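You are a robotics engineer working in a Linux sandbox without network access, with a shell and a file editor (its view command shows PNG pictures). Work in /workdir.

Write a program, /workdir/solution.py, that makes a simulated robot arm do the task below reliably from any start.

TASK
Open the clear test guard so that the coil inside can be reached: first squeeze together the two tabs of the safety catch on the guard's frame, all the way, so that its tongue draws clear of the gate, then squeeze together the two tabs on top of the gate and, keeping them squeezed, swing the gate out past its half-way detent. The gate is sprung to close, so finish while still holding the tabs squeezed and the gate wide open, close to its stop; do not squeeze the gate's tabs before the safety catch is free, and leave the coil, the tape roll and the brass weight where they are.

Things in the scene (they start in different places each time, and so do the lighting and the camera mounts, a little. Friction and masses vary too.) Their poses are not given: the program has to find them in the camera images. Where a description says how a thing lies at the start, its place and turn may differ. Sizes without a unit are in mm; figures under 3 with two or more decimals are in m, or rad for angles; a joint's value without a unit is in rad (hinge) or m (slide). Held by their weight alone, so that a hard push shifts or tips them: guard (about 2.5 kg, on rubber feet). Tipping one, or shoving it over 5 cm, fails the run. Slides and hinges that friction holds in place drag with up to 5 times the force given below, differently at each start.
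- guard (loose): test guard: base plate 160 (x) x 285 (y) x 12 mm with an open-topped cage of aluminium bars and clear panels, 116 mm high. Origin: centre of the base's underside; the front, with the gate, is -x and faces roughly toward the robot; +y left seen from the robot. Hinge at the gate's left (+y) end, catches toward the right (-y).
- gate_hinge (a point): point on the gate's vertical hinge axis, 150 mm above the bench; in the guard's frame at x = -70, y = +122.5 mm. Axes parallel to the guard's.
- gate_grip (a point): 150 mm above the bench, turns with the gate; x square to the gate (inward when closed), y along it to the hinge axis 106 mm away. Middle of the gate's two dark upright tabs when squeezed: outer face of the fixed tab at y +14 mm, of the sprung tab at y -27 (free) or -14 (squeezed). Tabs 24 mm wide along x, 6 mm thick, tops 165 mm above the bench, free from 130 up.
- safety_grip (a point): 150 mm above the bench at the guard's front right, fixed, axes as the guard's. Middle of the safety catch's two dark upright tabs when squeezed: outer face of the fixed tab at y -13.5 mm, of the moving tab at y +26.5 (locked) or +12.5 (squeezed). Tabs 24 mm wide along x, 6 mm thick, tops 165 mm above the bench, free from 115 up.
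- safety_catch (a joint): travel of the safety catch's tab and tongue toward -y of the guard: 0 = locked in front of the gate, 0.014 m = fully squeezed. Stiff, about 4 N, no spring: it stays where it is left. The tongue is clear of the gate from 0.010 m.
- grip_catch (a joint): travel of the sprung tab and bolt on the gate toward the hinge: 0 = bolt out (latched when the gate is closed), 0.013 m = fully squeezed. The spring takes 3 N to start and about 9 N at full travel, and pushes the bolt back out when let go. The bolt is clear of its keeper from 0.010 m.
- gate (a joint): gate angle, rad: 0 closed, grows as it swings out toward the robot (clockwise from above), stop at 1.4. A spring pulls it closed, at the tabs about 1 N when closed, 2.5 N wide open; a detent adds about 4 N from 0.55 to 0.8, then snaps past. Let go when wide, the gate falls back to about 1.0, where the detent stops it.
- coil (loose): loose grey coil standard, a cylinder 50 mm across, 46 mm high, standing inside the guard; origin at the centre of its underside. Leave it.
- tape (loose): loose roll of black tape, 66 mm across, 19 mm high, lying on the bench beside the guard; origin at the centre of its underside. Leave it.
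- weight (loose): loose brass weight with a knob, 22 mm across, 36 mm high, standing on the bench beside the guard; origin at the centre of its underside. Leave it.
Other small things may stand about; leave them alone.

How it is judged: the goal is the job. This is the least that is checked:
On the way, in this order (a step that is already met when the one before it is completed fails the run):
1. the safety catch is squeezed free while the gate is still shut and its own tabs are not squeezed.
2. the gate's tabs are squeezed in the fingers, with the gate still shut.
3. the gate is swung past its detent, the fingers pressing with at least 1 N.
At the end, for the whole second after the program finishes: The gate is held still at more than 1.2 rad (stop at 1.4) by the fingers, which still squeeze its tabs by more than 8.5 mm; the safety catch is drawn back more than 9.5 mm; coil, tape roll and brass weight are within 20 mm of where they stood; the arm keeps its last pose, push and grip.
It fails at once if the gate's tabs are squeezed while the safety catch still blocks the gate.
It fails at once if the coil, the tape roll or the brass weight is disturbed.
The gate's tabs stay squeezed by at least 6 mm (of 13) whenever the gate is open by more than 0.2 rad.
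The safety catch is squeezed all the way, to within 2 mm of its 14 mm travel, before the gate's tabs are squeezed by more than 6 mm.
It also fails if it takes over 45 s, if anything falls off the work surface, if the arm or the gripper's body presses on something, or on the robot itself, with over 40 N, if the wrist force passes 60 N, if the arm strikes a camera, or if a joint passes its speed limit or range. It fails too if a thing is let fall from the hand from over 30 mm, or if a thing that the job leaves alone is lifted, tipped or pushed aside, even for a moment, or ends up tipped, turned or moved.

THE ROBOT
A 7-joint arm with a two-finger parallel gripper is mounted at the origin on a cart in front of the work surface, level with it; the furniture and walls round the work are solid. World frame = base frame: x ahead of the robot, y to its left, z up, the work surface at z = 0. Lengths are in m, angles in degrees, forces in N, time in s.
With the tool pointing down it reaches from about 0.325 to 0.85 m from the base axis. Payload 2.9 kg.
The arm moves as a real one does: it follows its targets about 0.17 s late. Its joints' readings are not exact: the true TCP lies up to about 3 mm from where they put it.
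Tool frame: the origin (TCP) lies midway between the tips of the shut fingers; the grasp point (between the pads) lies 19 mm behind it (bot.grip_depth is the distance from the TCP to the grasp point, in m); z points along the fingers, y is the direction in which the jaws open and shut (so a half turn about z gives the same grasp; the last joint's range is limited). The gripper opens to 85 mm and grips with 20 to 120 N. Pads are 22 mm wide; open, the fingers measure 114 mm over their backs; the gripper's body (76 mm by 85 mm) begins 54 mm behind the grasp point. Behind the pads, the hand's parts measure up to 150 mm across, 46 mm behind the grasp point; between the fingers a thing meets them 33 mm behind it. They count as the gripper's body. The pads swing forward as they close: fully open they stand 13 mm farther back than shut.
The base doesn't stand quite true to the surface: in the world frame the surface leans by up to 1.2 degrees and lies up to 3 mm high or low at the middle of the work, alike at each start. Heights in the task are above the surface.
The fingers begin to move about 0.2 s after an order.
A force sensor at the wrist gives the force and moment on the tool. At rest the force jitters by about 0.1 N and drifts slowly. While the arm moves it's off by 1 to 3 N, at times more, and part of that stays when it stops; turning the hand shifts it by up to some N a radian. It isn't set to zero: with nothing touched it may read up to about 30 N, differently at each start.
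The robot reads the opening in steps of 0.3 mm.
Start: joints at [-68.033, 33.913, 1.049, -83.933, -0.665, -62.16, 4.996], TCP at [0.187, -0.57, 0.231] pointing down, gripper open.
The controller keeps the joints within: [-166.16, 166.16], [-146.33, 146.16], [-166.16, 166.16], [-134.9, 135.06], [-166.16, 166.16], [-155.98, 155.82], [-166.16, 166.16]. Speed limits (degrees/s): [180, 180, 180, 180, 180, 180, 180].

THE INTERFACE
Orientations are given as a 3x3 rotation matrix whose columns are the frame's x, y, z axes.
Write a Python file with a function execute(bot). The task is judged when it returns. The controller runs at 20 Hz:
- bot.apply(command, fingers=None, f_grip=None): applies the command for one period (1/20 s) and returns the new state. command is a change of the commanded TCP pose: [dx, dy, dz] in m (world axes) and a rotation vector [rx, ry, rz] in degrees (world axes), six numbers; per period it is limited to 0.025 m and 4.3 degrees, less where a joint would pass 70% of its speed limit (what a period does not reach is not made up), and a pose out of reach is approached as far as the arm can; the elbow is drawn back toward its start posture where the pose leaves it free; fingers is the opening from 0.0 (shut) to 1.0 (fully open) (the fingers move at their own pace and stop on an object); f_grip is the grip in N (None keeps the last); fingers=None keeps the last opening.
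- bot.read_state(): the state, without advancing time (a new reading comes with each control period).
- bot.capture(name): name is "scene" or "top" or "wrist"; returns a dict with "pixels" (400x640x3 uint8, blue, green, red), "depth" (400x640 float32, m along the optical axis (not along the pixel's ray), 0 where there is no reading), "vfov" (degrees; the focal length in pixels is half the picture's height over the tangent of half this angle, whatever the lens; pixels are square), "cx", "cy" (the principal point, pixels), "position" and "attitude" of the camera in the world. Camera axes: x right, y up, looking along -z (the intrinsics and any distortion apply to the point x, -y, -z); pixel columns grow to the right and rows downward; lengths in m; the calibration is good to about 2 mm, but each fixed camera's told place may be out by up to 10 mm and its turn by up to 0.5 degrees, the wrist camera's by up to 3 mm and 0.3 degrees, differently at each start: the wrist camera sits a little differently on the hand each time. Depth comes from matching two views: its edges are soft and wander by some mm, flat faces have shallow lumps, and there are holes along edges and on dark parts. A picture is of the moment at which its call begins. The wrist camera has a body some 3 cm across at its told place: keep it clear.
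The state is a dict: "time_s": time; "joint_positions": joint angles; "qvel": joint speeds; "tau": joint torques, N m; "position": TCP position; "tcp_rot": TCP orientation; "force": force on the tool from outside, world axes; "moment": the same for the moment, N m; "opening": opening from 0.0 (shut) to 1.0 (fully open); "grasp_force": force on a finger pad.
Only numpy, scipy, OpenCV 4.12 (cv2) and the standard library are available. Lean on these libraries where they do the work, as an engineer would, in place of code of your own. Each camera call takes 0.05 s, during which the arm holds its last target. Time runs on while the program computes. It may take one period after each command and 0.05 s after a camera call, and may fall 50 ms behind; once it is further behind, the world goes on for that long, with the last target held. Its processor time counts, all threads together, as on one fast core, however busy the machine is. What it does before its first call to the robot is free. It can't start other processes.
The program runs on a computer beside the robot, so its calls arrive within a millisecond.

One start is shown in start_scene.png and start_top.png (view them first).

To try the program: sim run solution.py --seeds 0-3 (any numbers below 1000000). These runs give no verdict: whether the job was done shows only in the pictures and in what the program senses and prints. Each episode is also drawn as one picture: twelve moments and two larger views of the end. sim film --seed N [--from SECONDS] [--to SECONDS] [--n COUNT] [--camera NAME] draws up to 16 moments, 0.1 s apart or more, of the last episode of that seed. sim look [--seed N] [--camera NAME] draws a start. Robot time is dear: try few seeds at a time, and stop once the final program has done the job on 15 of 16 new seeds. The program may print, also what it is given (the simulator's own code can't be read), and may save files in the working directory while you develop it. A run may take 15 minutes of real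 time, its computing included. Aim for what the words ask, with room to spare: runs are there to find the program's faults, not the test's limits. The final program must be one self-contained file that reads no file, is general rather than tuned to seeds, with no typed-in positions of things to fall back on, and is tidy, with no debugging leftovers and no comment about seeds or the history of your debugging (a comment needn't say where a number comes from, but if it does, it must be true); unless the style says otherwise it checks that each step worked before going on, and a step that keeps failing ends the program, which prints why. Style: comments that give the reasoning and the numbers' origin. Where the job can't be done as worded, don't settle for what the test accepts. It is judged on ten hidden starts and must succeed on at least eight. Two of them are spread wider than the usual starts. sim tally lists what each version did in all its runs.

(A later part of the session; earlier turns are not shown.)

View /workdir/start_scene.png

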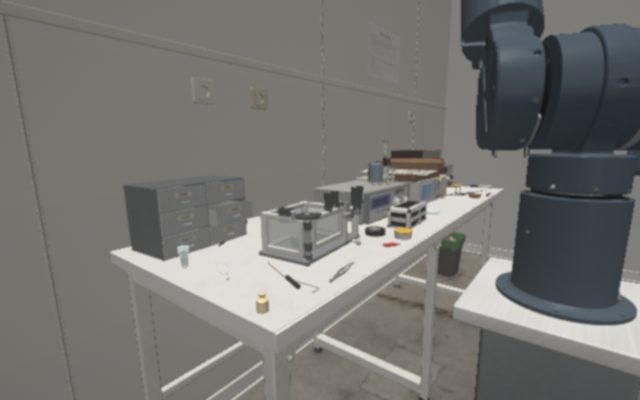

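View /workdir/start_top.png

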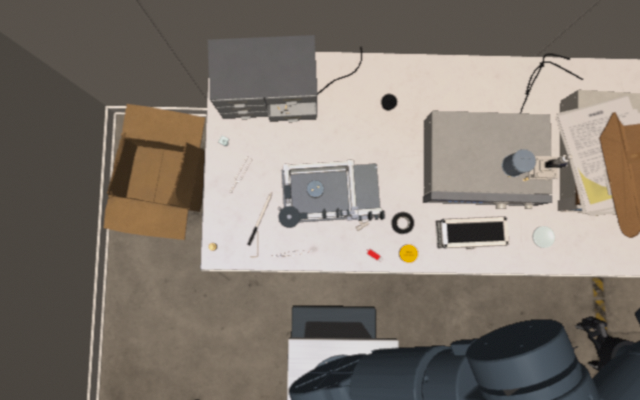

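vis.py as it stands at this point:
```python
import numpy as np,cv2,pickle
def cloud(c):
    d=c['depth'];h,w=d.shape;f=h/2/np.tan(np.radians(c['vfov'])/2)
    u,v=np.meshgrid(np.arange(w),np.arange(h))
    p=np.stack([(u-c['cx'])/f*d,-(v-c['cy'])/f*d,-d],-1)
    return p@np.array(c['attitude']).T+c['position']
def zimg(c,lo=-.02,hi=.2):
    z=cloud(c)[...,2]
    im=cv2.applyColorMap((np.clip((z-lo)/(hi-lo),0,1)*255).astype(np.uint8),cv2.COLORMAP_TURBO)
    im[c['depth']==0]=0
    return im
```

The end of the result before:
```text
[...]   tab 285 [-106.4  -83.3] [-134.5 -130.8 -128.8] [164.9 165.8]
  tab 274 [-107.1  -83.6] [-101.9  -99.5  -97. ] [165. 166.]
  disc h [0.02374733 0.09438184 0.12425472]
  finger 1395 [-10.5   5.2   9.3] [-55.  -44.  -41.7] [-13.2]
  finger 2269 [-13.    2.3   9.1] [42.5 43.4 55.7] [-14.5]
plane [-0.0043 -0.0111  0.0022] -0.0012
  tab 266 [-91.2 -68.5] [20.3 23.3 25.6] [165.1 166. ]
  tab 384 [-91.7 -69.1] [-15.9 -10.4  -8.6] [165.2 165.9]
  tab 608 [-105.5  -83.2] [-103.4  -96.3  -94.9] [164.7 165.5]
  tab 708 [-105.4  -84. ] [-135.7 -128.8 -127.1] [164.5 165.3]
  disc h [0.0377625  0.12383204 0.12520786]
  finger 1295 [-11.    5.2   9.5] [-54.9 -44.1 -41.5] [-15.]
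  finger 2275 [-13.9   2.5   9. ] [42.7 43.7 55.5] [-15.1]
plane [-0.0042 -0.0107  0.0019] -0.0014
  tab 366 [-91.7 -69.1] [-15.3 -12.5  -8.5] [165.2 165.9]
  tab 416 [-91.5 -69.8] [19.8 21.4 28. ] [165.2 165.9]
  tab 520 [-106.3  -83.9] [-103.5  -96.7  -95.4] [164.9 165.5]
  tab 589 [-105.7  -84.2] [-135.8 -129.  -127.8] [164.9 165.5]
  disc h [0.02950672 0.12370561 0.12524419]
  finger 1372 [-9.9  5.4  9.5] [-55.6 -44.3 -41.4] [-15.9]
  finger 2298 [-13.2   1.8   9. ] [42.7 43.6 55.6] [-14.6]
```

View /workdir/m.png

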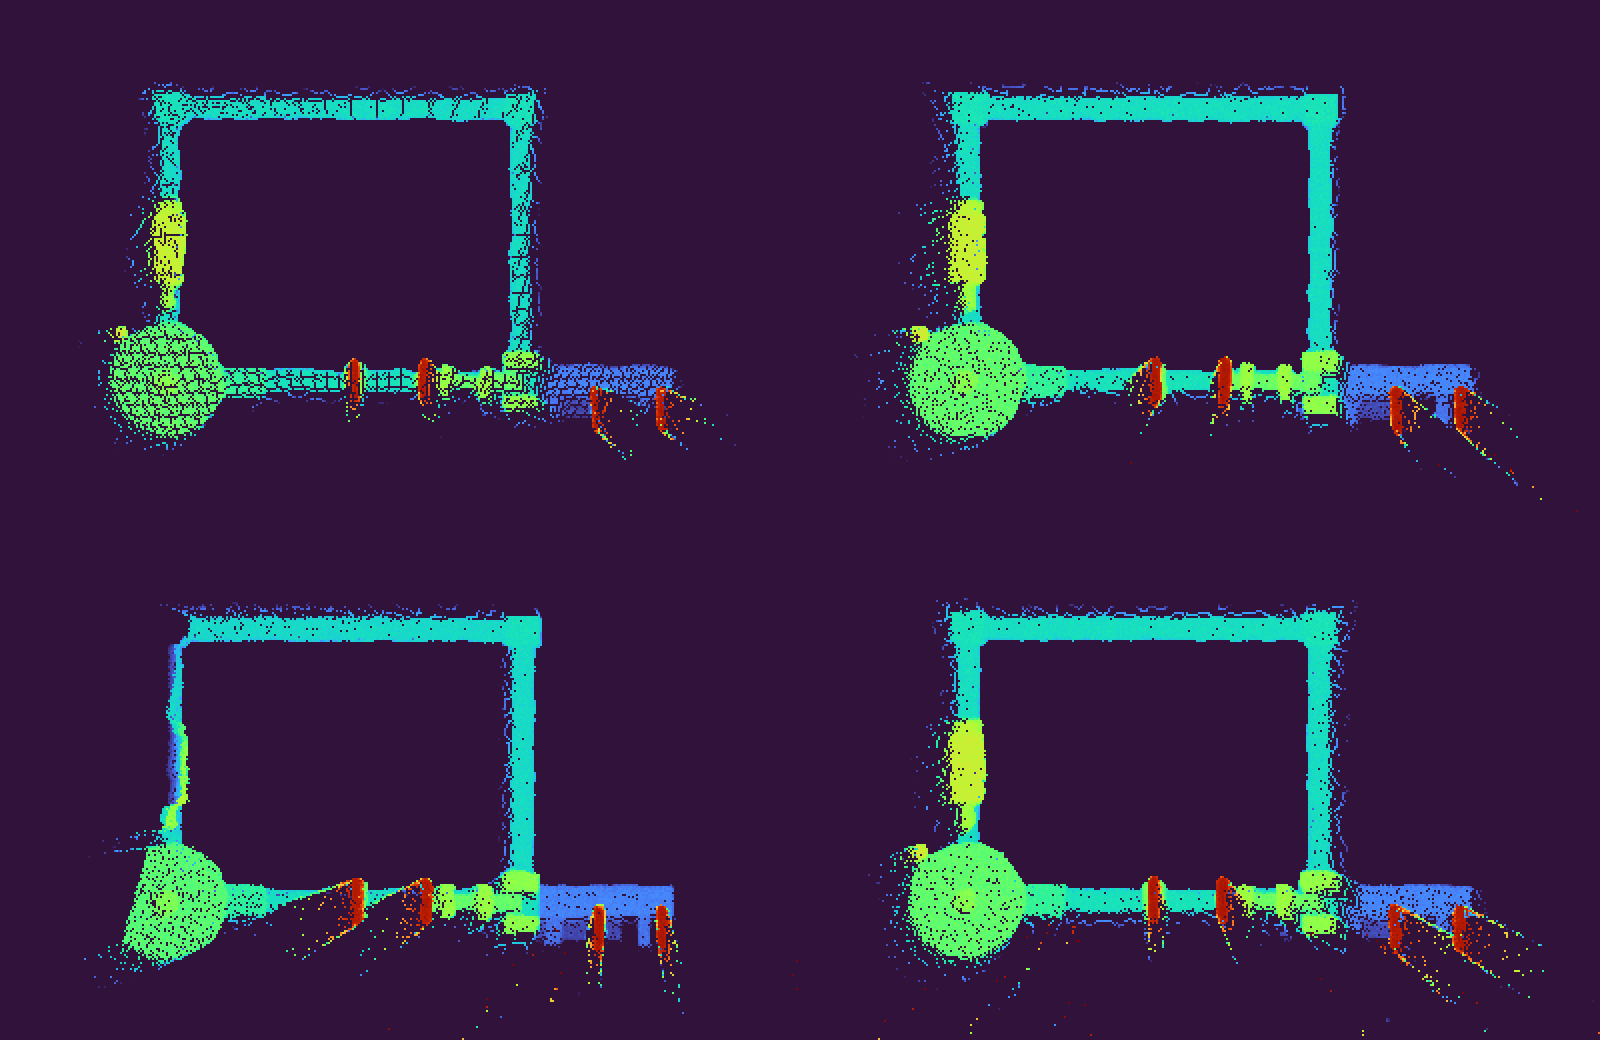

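```bash
cd /workdir; cat > an2.py <<'E'
from vis import *
from scipy.spatial.transform import Rotation as Rot
from scipy import ndimage as ni
def plane(P,xy):
    q=P[(abs(P[:,2])<.03)&(P[:,0]>.3)&(np.hypot(*(P[:,:2]-xy).T)>.17)][::7]
    co=np.array([0,0,np.median(q[:,2])]);A=np.c_[q[:,:2],np.ones(len(q))]
    for t in (.012,.006,.003,.002):
        k=abs(A@co-q[:,2])<t;co=np.linalg.lstsq(A[k],q[k,2],rcond=None)[0]
    return co
for f in ('d/w_6165.pkl','d/w_1691.pkl'):
    d=pickle.load(open(f,'rb'));G=Rot.from_euler('z',d['a']).as_matrix()
    for c,s in d['v']:
        P=cloud(c);ok=c['depth']>0;co=plane(P[ok],d['xy']);Q=(P-np.r_[d['xy'],0])@G
        Q[...,2]=P[...,2]-P[...,:2]@co[:2]-co[2];Q=Q[ok]*1e3
        b=Q[(Q[:,2]>110)&(Q[:,2]<120)&(Q[:,0]>40)&(Q[:,0]<90)&(Q[:,1]>-40)&(Q[:,1]<95)]
        a1=np.degrees(-np.polyfit(b[:,1],b[:,0],1)[0]) if len(b)>100 else 0
        b=Q[(Q[:,2]>110)&(Q[:,2]<120)&(Q[:,0]>-50)&(Q[:,0]<40)&(Q[:,1]>-75)&(Q[:,1]<-40)]
        a2=np.degrees(np.polyfit(b[:,0],b[:,1],1)[0])
        t=Q[(Q[:,2]>162)&(Q[:,2]<175)&(abs(Q[:,0]+80)<40)&(abs(Q[:,1])<170)];t=t[np.argsort(-t[:,1])]
        C=np.array([np.percentile(g[:,:2],[5,95],axis=0).mean(0) for g in np.split(t,np.nonzero(np.diff(t[:,1])<-8)[0]+1) if len(g)>15])
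        dd=Q[(Q[:,2]>121.5)&(Q[:,2]<127)&(np.hypot(*(Q[:,:2]-C[0]-[0,95]).T)<33)]
        hc=np.percentile(dd[:,:2],[3,97],axis=0).mean(0)
        print(np.round(co,4),round(a1,2),round(a2,2),np.round(C-C[0],1).tolist(),np.round(hc-C[0],1),np.round(C[0],1))
        T=(P[ok]-s['position'])@s['tcp_rot']*1e3;o=[]
        for sg in (-1,1):
            q=T[(T[:,2]>-45)&(T[:,2]<-20)&(sg*T[:,1]>30)&(sg*T[:,1]<52)&(abs(T[:,0])<20)]
            inner=q[abs(q[:,0])<6]; 
            edge=q[(sg*q[:,1]>np.median(sg*inner[:,1])+2)&(sg*q[:,1]<np.median(sg*inner[:,1])+6)&(q[:,0]>5)]
            o+=[len(inner),np.median(inner[:,1]),len(edge),np.median(edge[:,0])]
        print('     fingers',np.round(o,1))
c,s=d['v'][1];T=(cloud(c)-s['position'])[c['depth']>0]@s['tcp_rot']*1e3
T=T[(T[:,2]>-50)&(T[:,2]<0)&(abs(T[:,1])<70)&(abs(T[:,0])<30)]
im=np.zeros((900,1400,3),np.uint8)
for x,y,z in T:
    im[int(250-x*8),int(700+y*10)]=(255,255,255); im[int(890+z*8),int(700+y*10)]=(0,int(128+x*4),255)
cv2.imwrite('m.png',im)
E
python3 an2.py
```

View /workdir/m.png

```text
[-0.0065 -0.0077  0.0032] -0.15 0.05 [[0.0, 0.0], [0.6, -34.6], [-13.0, -120.7], [-13.4, -153.9]] [ 0.1 93.1] [-71.5  11.1]
     fingers [311.  -44.1 288.    9.6 907.   41.4 284.    9.5]
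[-0.0067 -0.0079  0.0033] -0.03 -0.16 [[0.0, 0.0], [-0.1, -34.1], [-13.7, -120.1], [-14.2, -153.6]] [-0.6 93.8] [-70.9  10.5]
     fingers [314.  -44.6 290.    8.9 942.   40.8 301.    8.8]
[-0.0072 -0.0081  0.0034] -0.0 0.18 [[0.0, 0.0], [0.4, -34.7], [-13.4, -120.9], [-13.1, -153.4]] [-0. 92.] [-71.7  10.1]
     fingers [294.  -44.4 298.    9.7 880.   41.  296.    9.8]
[-0.0064 -0.0084  0.0033] -0.15 -0.01 [[0.0, 0.0], [-0.6, -34.7], [-14.0, -121.2], [-14.0, -154.2]] [-1.2 93. ] [-70.2  11.5]
     fingers [365.  -44.1 312.    9.8 941.   41.3 291.    9.7]
[-0.0066 -0.008   0.0032] 0 0.09 [[0.0, 0.0], [0.2, -34.9], [-13.6, -120.1], [-13.5, -153.0]] [-0.4 93.9] [-71.7  10.7]
     fingers [349.  -44.2 293.    9.6 940.   41.1 293.    9.7]
[-0.0043 -0.0105  0.0023] -0.24 -0.22 [[0.0, 0.0], [-0.1, -34.3], [-14.8, -120.5], [-15.4, -153.9]] [-0.2 93.2] [-79.2  22.8]
     fingers [322.  -41.9 291.    8.8 863.   43.5 298.    8.6]
[-0.0047 -0.0106  0.0021] -0.13 -0.15 [[0.0, 0.0], [-0.3, -34.5], [-15.1, -120.5], [-14.1, -152.5]] [-0.2 94. ] [-79.6  22. ]
     fingers [322.  -41.9 292.    8.3 887.   43.4 312.    8.1]
[-0.005  -0.0107  0.0018] -0.22 -0.22 [[0.0, 0.0], [-0.1, -34.9], [-14.1, -121.2], [-13.3, -153.0]] [-0.1 89. ] [-80.3  22. ]
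     fingers [403.  -42.2 297.    8.8 850.   43.1 298.    8.6]
[-0.0043 -0.0109  0.0021] -0.14 -0.07 [[0.0, 0.0], [-0.7, -34.6], [-14.9, -121.2], [-15.1, -154.1]] [-0.7 92.7] [-78.9  23.6]
     fingers [382.  -41.8 298.    8.8 800.   43.4 314.    8.6]
[-0.0044 -0.0108  0.002 ] 0 0.0 [[0.0, 0.0], [0.8, -34.6], [-14.3, -120.5], [-14.2, -152.6]] [ 0.4 93.9] [-80.4  22.4]
     fingers [398.  -41.9 292.    8.8 764.   43.3 298.    8.6]
```

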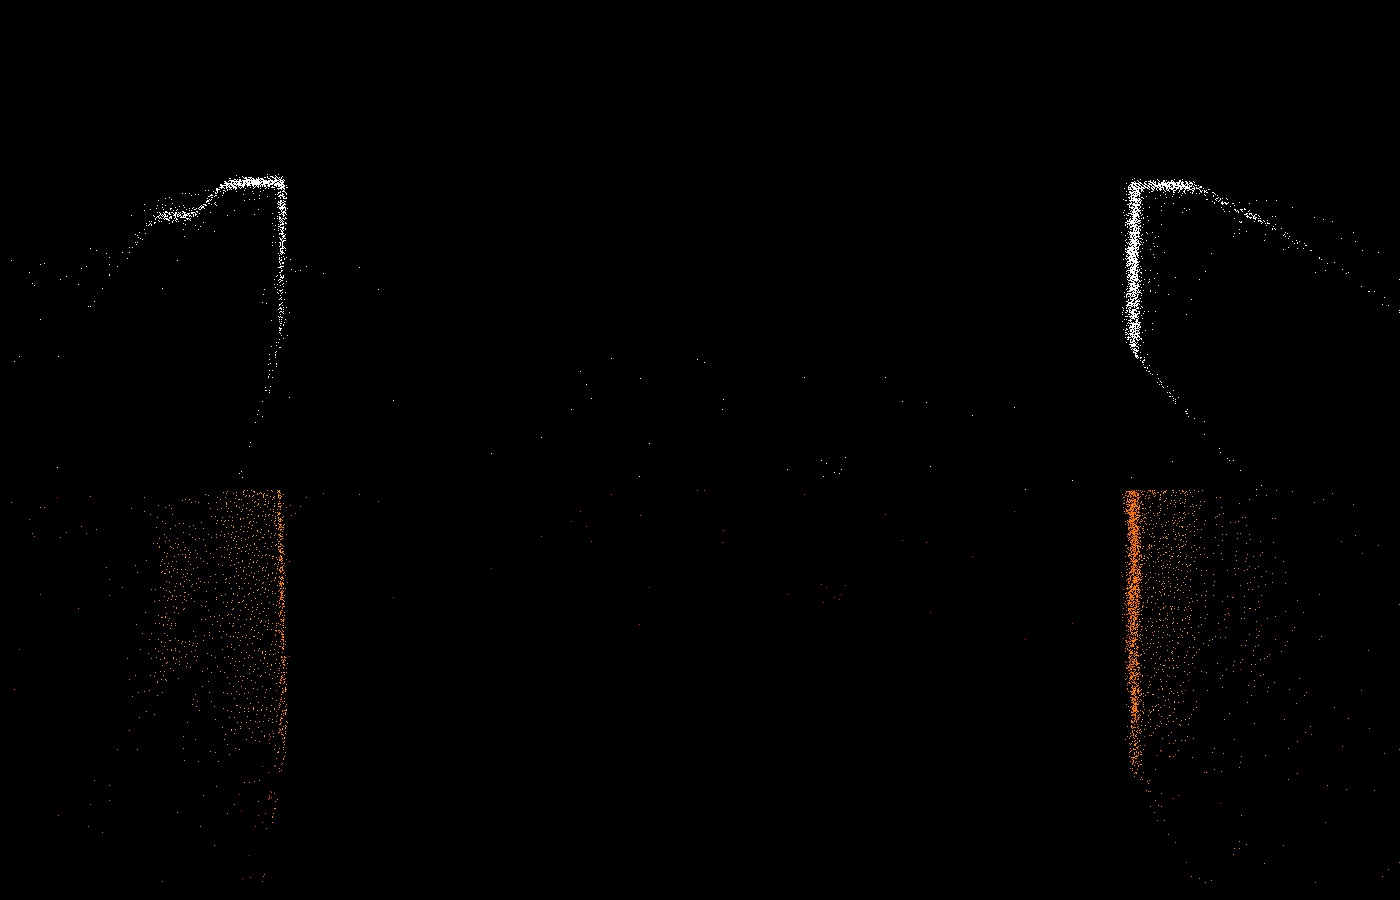

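```bash
cd /workdir; cat > solution.py <<'E'
"""Open the test guard: free the safety catch, squeeze the gate's tabs, swing and hold.

The top camera finds the cage roughly; the wrist camera then measures the four
tabs. Both pairs are gripped from above. The guard stands loose, so the hand
gives way to sideways force whenever it is holding on to it.

Units are m, rad, N and s. "Guard frame" is the task's: -x front, +y to the hinge end.
"""
from dataclasses import dataclass

import cv2
import numpy as np
from scipy.spatial.transform import Rotation

DT = 0.05                       # control period
STROKE = 0.085                  # full opening of the gripper
PAD_HALF_WIDTH = 0.011
# Tool axes in the guard frame: fingers down, jaws along y, camera over the cage.
HAND_DOWN = np.diag([1.0, -1.0, -1.0])

HINGE = np.array([-0.070, 0.1225, 0.150])
GATE_RADIUS = 0.106             # hinge axis to the middle of the squeezed gate tabs
TAB_TOP = 0.165
TAB_THICKNESS = 0.006
TAB_WIDTH = 0.024
# The tips reach 19 mm below the grasp point, so at this height they clear the
# gate's fittings (130 mm) by 7 mm and still cover over 25 mm of each tab.
GRASP_HEIGHT = 0.156
HOVER_HEIGHT = 0.190            # TCP height that clears the tabs by 25 mm
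TRANSIT_HEIGHT = 0.32           # the tallest clutter in the top view is about 0.25 m
# From here the camera is midway along the four tabs and the fingers hide none.
LOOK_POINT = np.array([-0.110, -0.068, 0.210])
# The safety catch may drag with 5 x 4 N; this is more than twice as much.
GRIP_FORCE = 50.0
# Clear of the required 1.2 rad, yet 6 mm at the tabs short of the stop at 1.4.
OPEN_ANGLE = 1.34


class StepFailed(Exception):
    """A step could not be done or did not check out."""


@dataclass(frozen=True)
class Catch:
    """A pair of tabs, in the guard frame, with the gate shut."""
    name: str
    x: float
    fixed_face: float           # y of the fixed tab's outer face
    side: int                   # the moving tab lies toward this sign of y
    free_span: float            # over the outer faces
    squeezed_span: float

    def middle(self, span):
        """y midway between the outer faces when they are `span` apart."""
        return self.fixed_face + self.side * span / 2

    def tab_centres(self, span):
        """(x, y) of the fixed and of the moving tab."""
        offsets = (TAB_THICKNESS / 2, span - TAB_THICKNESS / 2)
        return [(self.x, self.fixed_face + self.side * d) for d in offsets]


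# Spans are from the task. It does not place safety_grip: (-84, -116) mm was
# measured with the wrist camera against the gate's tabs and the cage's bars.
SAFETY = Catch("safety catch", -0.084, -0.116 - 0.0135, +1, 0.040, 0.026)
GATE = Catch("gate catch", HINGE[0], HINGE[1] - GATE_RADIUS + 0.014, -1, 0.041, 0.028)


@dataclass(frozen=True)
class Frame:
    """A rigid frame in the world."""
    origin: np.ndarray
    axes: np.ndarray

    def to_world(self, points):
        return np.asarray(points) @ self.axes.T + self.origin

    def to_local(self, points):
        return (np.asarray(points) - self.origin) @ self.axes


def about_z(angle):
    return Rotation.from_euler("z", angle).as_matrix()


def turn_between(start, end):
    """Rotation vector, in world axes, that takes one orientation to another."""
    return Rotation.from_matrix(end @ start.T).as_rotvec()


def ease(duration):
    """Progress from 0 to 1, one value per period, starting and ending at rest."""
    count = max(1, round(duration / DT))
    return (1 - np.cos(np.pi * np.arange(1, count + 1) / count)) / 2


def beyond(value, band):
    """The part of a value that lies outside +-band."""
    return value - np.clip(value, -band, band)


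# ---------------------------------------------------------------- perception

def point_cloud(shot):
    """World points of all the pixels that have a depth."""
    depth = shot["depth"]
    focal = depth.shape[0] / 2 / np.tan(np.radians(shot["vfov"]) / 2)
    rows, cols = np.nonzero(depth > 0)
    rays = np.c_[(cols - shot["cx"]) / focal, (shot["cy"] - rows) / focal, -np.ones(len(rows))]
    camera = Frame(np.asarray(shot["position"]), np.asarray(shot["attitude"]))
    return camera.to_world(rays * depth[rows, cols, None])


def fit_bench(points):
    """Coefficients of the bench's plane z = a x + b y + c, trimming away clutter."""
    points = points[np.abs(points[:, 2]) < 0.035][::7]
    if len(points) < 300:
        raise StepFailed("too little of the bench is in view")
    design = np.c_[points[:, :2], np.ones(len(points))]
    plane = np.array([0.0, 0.0, np.median(points[:, 2])])
    for band in (0.015, 0.008, 0.005, 0.003):
        near = np.abs(design @ plane - points[:, 2]) < band
        plane = np.linalg.lstsq(design[near], points[near, 2], rcond=None)[0]
    return plane


def frame_on_bench(plane, xy, yaw):
    """The frame that stands square on the bench at this place and heading."""
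    up = np.array([-plane[0], -plane[1], 1.0])
    lean = Rotation.align_vectors([up / np.linalg.norm(up)], [[0.0, 0.0, 1.0]])[0]
    return Frame(np.r_[xy, plane @ np.r_[xy, 1.0]], lean.as_matrix() @ about_z(yaw))


def cage_template(yaw, cell, half):
    """Plan of the guard's tall parts: they weigh +1 in all, the gaps round them -1.

    The outlines (bars, hinge disc, catch arm) were read off depth images.
    """
    steps = np.arange(-half, half + 1) * cell
    along, across = np.meshgrid(steps, steps, indexing="ij")
    x = np.cos(yaw) * along + np.sin(yaw) * across
    y = np.cos(yaw) * across - np.sin(yaw) * along
    outside_edge = (np.abs(x) < 0.072) & (y > -0.062) & (y < 0.130)
    inside_edge = (np.abs(x + 0.003) < 0.058) & (y > -0.046) & (y < 0.114)
    disc = np.hypot(x - HINGE[0], y - HINGE[1]) < 0.031
    catch_arm = (np.abs(x + 0.075) < 0.012) & (y > -0.135) & (y < 0)
    tall = (outside_edge & ~inside_edge) | disc | catch_arm
    low = (np.abs(x) < 0.11) & (np.abs(y) < 0.165) & ~tall
    return (tall / tall.sum() - low / low.sum()).astype(np.float32)


def find_guard(bot):
    """Rough guard frame, good to about 15 mm, from the top camera's depth."""
    cell, half = 0.004, 50
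    corner, shape = np.array([0.10, -0.80]), (240, 400)     # covers the arm's reach ahead
    for _ in range(3):
        points = point_cloud(bot.capture("top"))
        points = points[points[:, 0] > corner[0]]
        plane = fit_bench(points)
        height = points[:, 2] - points[:, :2] @ plane[:2] - plane[2]
        cells = np.floor((points[:, :2] - corner) / cell).astype(int)
        keep = (height > 0.085) & (height < 0.18) & ((cells >= 0) & (cells < shape)).all(axis=1)
        tall = np.zeros(shape, np.float32)
        tall[tuple(cells[keep].T)] = 1
        matches = []
        for yaw in np.radians(np.arange(-80, 81, 2)):       # the gate faces the robot, roughly
            scores = cv2.matchTemplate(tall, cage_template(yaw, cell, half), cv2.TM_CCORR)
            _, score, _, (col, row) = cv2.minMaxLoc(scores)
            matches.append((score, row, col, yaw))
        score, row, col, yaw = max(matches)
        print(f"top view: match {score:.2f}")
        if score > 0.45:
            return frame_on_bench(plane, corner + (np.array([row, col]) + half + 0.5) * cell, yaw)
    raise StepFailed("the top camera does not show the guard")


def camera_error(points, hand):
    """World offset by which the wrist camera misplaces things relative to the fingers.

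    The fully open pads are in view. Their inner faces are symmetric about the
    tool's y = 0, and their near edges lie half a pad's width along its x.
    """
    x, y, z = hand.to_local(points).T
    on_pads = (z > -0.045) & (z < -0.020) & (np.abs(x) < 0.020)
    faces, edges = [], []
    for side in (-1, 1):
        out = side * y
        face = on_pads & (np.abs(x) < 0.006) & (np.abs(out - STROKE / 2) < 0.008)
        if face.sum() < 30:
            return np.zeros(3)      # uncorrected, the error is at most about 4 mm
        inner = np.median(out[face])
        faces.append(side * inner)
        edges.extend(x[on_pads & (x > 0.005) & (np.abs(out - inner - 0.004) < 0.002)])
    along_x = np.median(edges) - PAD_HALF_WIDTH if len(edges) > 30 else 0.0
    print(f"camera error {along_x*1e3:.1f} {np.mean(faces)*1e3:.1f}")
    return hand.axes @ [along_x, np.mean(faces), 0.0]


def tab_tops(local):
    """(x, y) of the four tabs' top faces, from the hinge end, in a rough guard frame."""
    x, y, z = local.T
    tops = local[(np.abs(z - TAB_TOP - 0.002) < 0.005) & (np.abs(x + 0.077) < 0.05)
                 & (np.abs(y + 0.05) < 0.115), :2]
    tops = tops[np.argsort(-tops[:, 1])]
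    # Even squeezed tabs have 14 mm between them, so a 5 mm gap parts two tabs.
    groups = np.split(tops, np.flatnonzero(np.diff(tops[:, 1]) < -0.005) + 1)
    outlines = [np.percentile(group, [5, 95], axis=0) for group in groups if len(group) > 60]
    centres = [(low + high) / 2 for low, high in outlines
               if 0.6 * TAB_WIDTH < high[0] - low[0] < 1.2 * TAB_WIDTH]
    if len(centres) != 4:
        raise StepFailed(f"the wrist camera shows {len(centres)} tabs instead of 4")
    return np.array(centres)


def measure_guard(bot, rough):
    """Exact guard frame, and the safety catch's travel, from the wrist camera."""
    state = bot.read_state()
    points = np.vstack([point_cloud(bot.capture("wrist")) for _ in range(2)])
    points -= camera_error(points, Frame(state["position"], state["tcp_rot"]))

    # The base plate is only 12 mm thick: keep it out of the bench's plane.
    local = rough.to_local(points)
    plane = fit_bench(points[(np.abs(local[:, 0]) > 0.11) | (np.abs(local[:, 1]) > 0.17)])
    level = frame_on_bench(plane, rough.origin[:2], np.arctan2(rough.axes[1, 0], rough.axes[0, 0]))
    gate_fixed, gate_sprung, safety_moving, safety_fixed = tab_tops(level.to_local(points))

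    # Rigid fit to the three tabs whose places on the guard are known.
    seen = np.array([gate_fixed, gate_sprung, safety_fixed])
    model = np.array(GATE.tab_centres(GATE.free_span) + SAFETY.tab_centres(SAFETY.free_span)[:1])
    yaw = np.angle(np.vdot((model - model.mean(axis=0)) @ [1, 1j],
                           (seen - seen.mean(axis=0)) @ [1, 1j]))
    turn = about_z(yaw)
    offsets = seen - model @ turn[:2, :2].T
    misfit = np.abs(offsets - offsets.mean(axis=0)).max()
    if misfit > 0.0025:
        raise StepFailed(f"the tabs lie {misfit * 1e3:.1f} mm off the shut guard's layout")
    guard = Frame(level.to_world(np.r_[offsets.mean(axis=0), 0.0]), level.axes @ turn)
    span = (safety_moving - safety_fixed) @ turn[:2, 1] + TAB_THICKNESS
    print(f"guard {np.round(guard.origin*1e3,1)} {np.degrees(np.arctan2(guard.axes[1,0],guard.axes[0,0])):.2f} off rough {np.round(rough.to_local(guard.origin)*1e3,1)} misfit {misfit*1e3:.1f} travel {(SAFETY.free_span - span)*1e3:.1f}")
    return guard, SAFETY.free_span - span


# -------------------------------------------------------------------- motion

class Arm:
    """Absolute poses on top of the robot's incremental commands."""

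    def __init__(self, bot):
        self.bot = bot
        self.state = bot.read_state()
        self.position = np.array(self.state["position"])
        self.attitude = np.array(self.state["tcp_rot"])
        self.force_zero = np.array(self.state["force"])

    @property
    def gap(self):
        return self.state["opening"] * STROKE

    @property
    def force(self):
        """Outside force since the last tare, in tool axes."""
        return (self.state["force"] - self.force_zero) @ self.state["tcp_rot"]

    def step(self, position, attitude, gap=None):
        """Spend one period heading for this pose and, if given, this finger gap."""
        command = np.r_[position - self.position, np.degrees(turn_between(self.attitude, attitude))]
        self.position, self.attitude = np.array(position), attitude
        fingers = None if gap is None else gap / STROKE
        self.state = self.bot.apply(command, fingers=fingers, f_grip=GRIP_FORCE)

    def wait(self, duration, gap=None):
        for _ in range(round(duration / DT)):
            self.step(self.position, self.attitude, gap)

    def tare(self):
        readings = []
        for _ in range(4):
            self.wait(DT)
            readings.append(self.state["force"])
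        self.force_zero = np.mean(readings, axis=0)

    def move(self, position, attitude, gap=None, speed=0.15, force_limit=None):
        """Smooth straight move; with a limit, stop on meeting that much force."""
        start, start_attitude = self.position, self.attitude
        turn = turn_between(start_attitude, attitude)
        duration = max(0.4, np.linalg.norm(position - start) / speed, np.linalg.norm(turn) / 0.7)
        for u in ease(duration):
            self.step(start + u * (position - start),
                      Rotation.from_rotvec(u * turn).as_matrix() @ start_attitude, gap)
            if force_limit and np.linalg.norm(self.force) > force_limit:
                raise StepFailed("the fingers met something on the way")

    def swing_to(self, position, attitude):
        """Long move round the base, above the clutter, ending over `position`."""
        self.move(np.r_[self.position[:2], TRANSIT_HEIGHT], self.attitude)
        start, end = self.position[:2] @ [1, 1j], position[:2] @ [1, 1j]
        start_attitude = self.attitude
        turn = turn_between(start_attitude, attitude)
        sweep = np.angle(end / start)
        for u in ease(max(1.5, abs(sweep) / 0.6, np.linalg.norm(turn) / 0.7)):
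            xy = start * (1 + u * (abs(end / start) - 1)) * np.exp(1j * u * sweep)
            self.step(np.array([xy.real, xy.imag, TRANSIT_HEIGHT]),
                      Rotation.from_rotvec(u * turn).as_matrix() @ start_attitude)

    def settle(self):
        """Trim the command until the arm reads the wanted pose; it stops some mm off."""
        self.wait(0.35)
        for _ in range(4):
            miss = self.position - self.state["position"]
            twist = turn_between(self.state["tcp_rot"], self.attitude)
            print("   settle", np.round(miss*1e3,1), np.round(np.degrees(twist),2))
            if np.linalg.norm(miss) < 0.0007 and np.linalg.norm(twist) < 0.004:
                return
            self.state = self.bot.apply(np.r_[miss, np.degrees(twist)])
            self.wait(0.35)
        if np.linalg.norm(self.position - self.state["position"]) > 0.004:
            raise StepFailed("the arm does not reach its target")


# ---------------------------------------------------------------------- task

def look(arm, guard):
    """Measure the guard from above, shifting the view if a picture will not do."""
    for shift in ([0, 0, 0], [-0.015, 0.015, 0.02], [0.01, -0.015, 0.04]):
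        arm.move(guard.to_world(LOOK_POINT + shift), guard.axes @ HAND_DOWN, gap=STROKE)
        arm.settle()
        try:
            return measure_guard(arm.bot, guard)
        except StepFailed as error:
            print(f"looking again: {error}")
    raise StepFailed("the guard's tabs could not be measured")


def give_way(arm, force):
    """Distance to yield this period to a force along one axis."""
    return np.clip(0.0004 * beyond(force, 1.5), -0.008, 0.008) * DT


def squeeze(arm, guard, catch):
    """Straddle a pair of tabs from above and squeeze them all the way.

    Both fingers move but only one tab does. So the hand starts centred on the
    free tabs and follows their middle as it shifts, which keeps the two finger
    forces balanced instead of shoving the guard.
    """
    attitude = guard.axes @ HAND_DOWN
    grasp_z = GRASP_HEIGHT - arm.bot.grip_depth

    def tcp(span, z):
        return guard.to_world([catch.x, catch.middle(span), z])

    wide = catch.free_span + 0.018      # 9 mm of room on either side
    arm.move(tcp(catch.free_span, HOVER_HEIGHT), attitude, gap=wide)
    arm.settle()
    arm.tare()
    arm.move(tcp(catch.free_span, grasp_z), attitude, speed=0.05, force_limit=8.0)
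    arm.settle()
    arm.tare()

    arm.wait(0.3, gap=catch.free_span + 0.005)
    yielded = 0.0
    closing = np.arange(catch.free_span + 0.005, catch.squeezed_span - 0.004, -0.010 * DT)
    for gap in np.r_[closing, np.zeros(16)]:
        yielded += give_way(arm, arm.force[1])
        span = np.clip(gap, catch.squeezed_span, catch.free_span)
        arm.step(tcp(span, grasp_z) + yielded * attitude[:, 1], attitude, gap)
    print(f"{catch.name}: gap {arm.gap*1e3:.1f} grasp {arm.state['grasp_force']:.1f} yielded {yielded*1e3:.1f} force {np.round(arm.force,1)}")
    check_squeezed(arm, catch)


def check_squeezed(arm, catch):
    if abs(arm.gap - catch.squeezed_span) > 0.0015 or arm.state["grasp_force"] < 10:
        raise StepFailed(f"the {catch.name} is not squeezed: fingers {arm.gap * 1e3:.1f} mm apart,"
                         f" pressing with {arm.state['grasp_force']:.0f} N")


def let_go(arm, guard, catch):
    """Open wider than the free tabs and rise clear of them."""
    arm.wait(0.6, gap=catch.free_span + 0.018)
    local = guard.to_local(arm.position)
    arm.move(guard.to_world([local[0], local[1], HOVER_HEIGHT]), arm.attitude, speed=0.08)


def swing_gate(arm, guard):
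    """Carry the squeezed tabs round the hinge, turning the hand with the gate."""
    # The hand now sits on the tabs, which places the hinge better than the camera does.
    start = guard.to_local(arm.position)
    radius = np.array([0.0, -GATE_RADIUS, 0.0])
    hinge = start - radius
    yielded = 0.0
    for u in np.r_[ease(5.0), np.ones(12)]:
        yielded += give_way(arm, arm.force[1])
        turn = about_z(-u * OPEN_ANGLE)
        attitude = guard.axes @ turn @ HAND_DOWN
        arm.step(guard.to_world(hinge + turn @ radius) + yielded * attitude[:, 1], attitude)
        if np.linalg.norm(arm.force) > 20:
            raise StepFailed("the gate resists")
    print(f"swing: yielded {yielded*1e3:.1f} force {np.round(arm.force,1)} gap {arm.gap*1e3:.1f}")
    check_squeezed(arm, GATE)


def open_guard(bot):
    guard = find_guard(bot)
    arm = Arm(bot)
    arm.swing_to(guard.to_world(LOOK_POINT), guard.axes @ HAND_DOWN)
    guard, travel = look(arm, guard)
    squeeze(arm, guard, SAFETY)
    let_go(arm, guard, SAFETY)
    guard, travel = look(arm, guard)
    squeeze(arm, guard, GATE)
    swing_gate(arm, guard)


def execute(bot):
    try:
        open_guard(bot)
    except StepFailed as error:
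        print(f"Stopped: {error}.")
E
cat > wrap_tail.py <<'E'

_execute=execute
class _Log:
    def __init__(s,b): s.b=b;s.grip_depth=b.grip_depth;s.L=[];s.C=[]
    def read_state(s): return s.b.read_state()
    def capture(s,n):
        c=s.b.capture(n);s.C.append((n,c,s.b.read_state()));return c
    def apply(s,c,fingers=None,f_grip=None):
        st=s.b.apply(c,fingers=fingers,f_grip=f_grip);s.L.append((np.array(c),fingers,st));return st
def execute(bot):
    import pickle
    b=_Log(bot)
    try:_execute(b)
    finally:
        for i in range(20): b.apply(np.zeros(6))
        b.capture('wrist');b.capture('top');b.capture('scene')
        n='d/log_%d.pkl'%int(abs(b.C[0][1]['position'][0]*1e7)%1e5)
        print(n);pickle.dump((b.L,b.C),open(n,'wb'))
E
cat solution.py wrap_tail.py > dev.py; sim run dev.py --seeds 1
```

```text
seed 1: ran (17.97 s, 0.22 s of it while the program computed)
  peaks (forces smoothed over 0.04 s; joint_speed as a share of its limit): {'wrist_N': 26.42, 'joint_speed': 0.18}
  printed:
    top view: match 0.73
       settle [ 1.2  5.8 -8.7] [-0.29  0.71 -0.1 ]
       settle [-0.7 -1.2  1.9] [-0.19 -0.08  0.09]
       settle [-2.5  0.  -2.4] [-0.01  0.45  0.09]
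       settle [ 0.3 -0.   1.1] [-0.   -0.11 -0.03]
    camera error -1.4 -1.5
    guard [588.4  77.5  -1.3] 32.10 off rough [ -4.7 -11.9   5.4] misfit 0.5 travel 0.9
       settle [ 1.9 -2.   0.6] [-0.08 -0.26 -0.05]
       settle [-0.7  3.4 -2.3] [ 0.21  0.12 -0.03]
       settle [1.6 0.5 1.7] [-0.06 -0.28  0.15]
       settle [-1.2 -1.6 -0.1] [-0.04  0.17 -0.09]
       settle [-0.6 -0.  -0.6] [-0.    0.13  0.01]
       settle [ 0.7 -0.   1.2] [-0.01 -0.08  0.  ]
       settle [ 1.1 -0.   1. ] [-0.   -0.07 -0.  ]
       settle [-2.3  0.  -1.4] [ 0.    0.22 -0.  ]
    safety catch: gap 22.6 grasp 48.0 yielded 4.6 force [ -4.    3.2 -24.1]
    Stopped: the safety catch is not squeezed: fingers 22.6 mm apart, pressing with 48 N.
    d/log_86461.pkl
seed 1 drawn, picture: /workdir/pics/film_5_1.png
1 run
```

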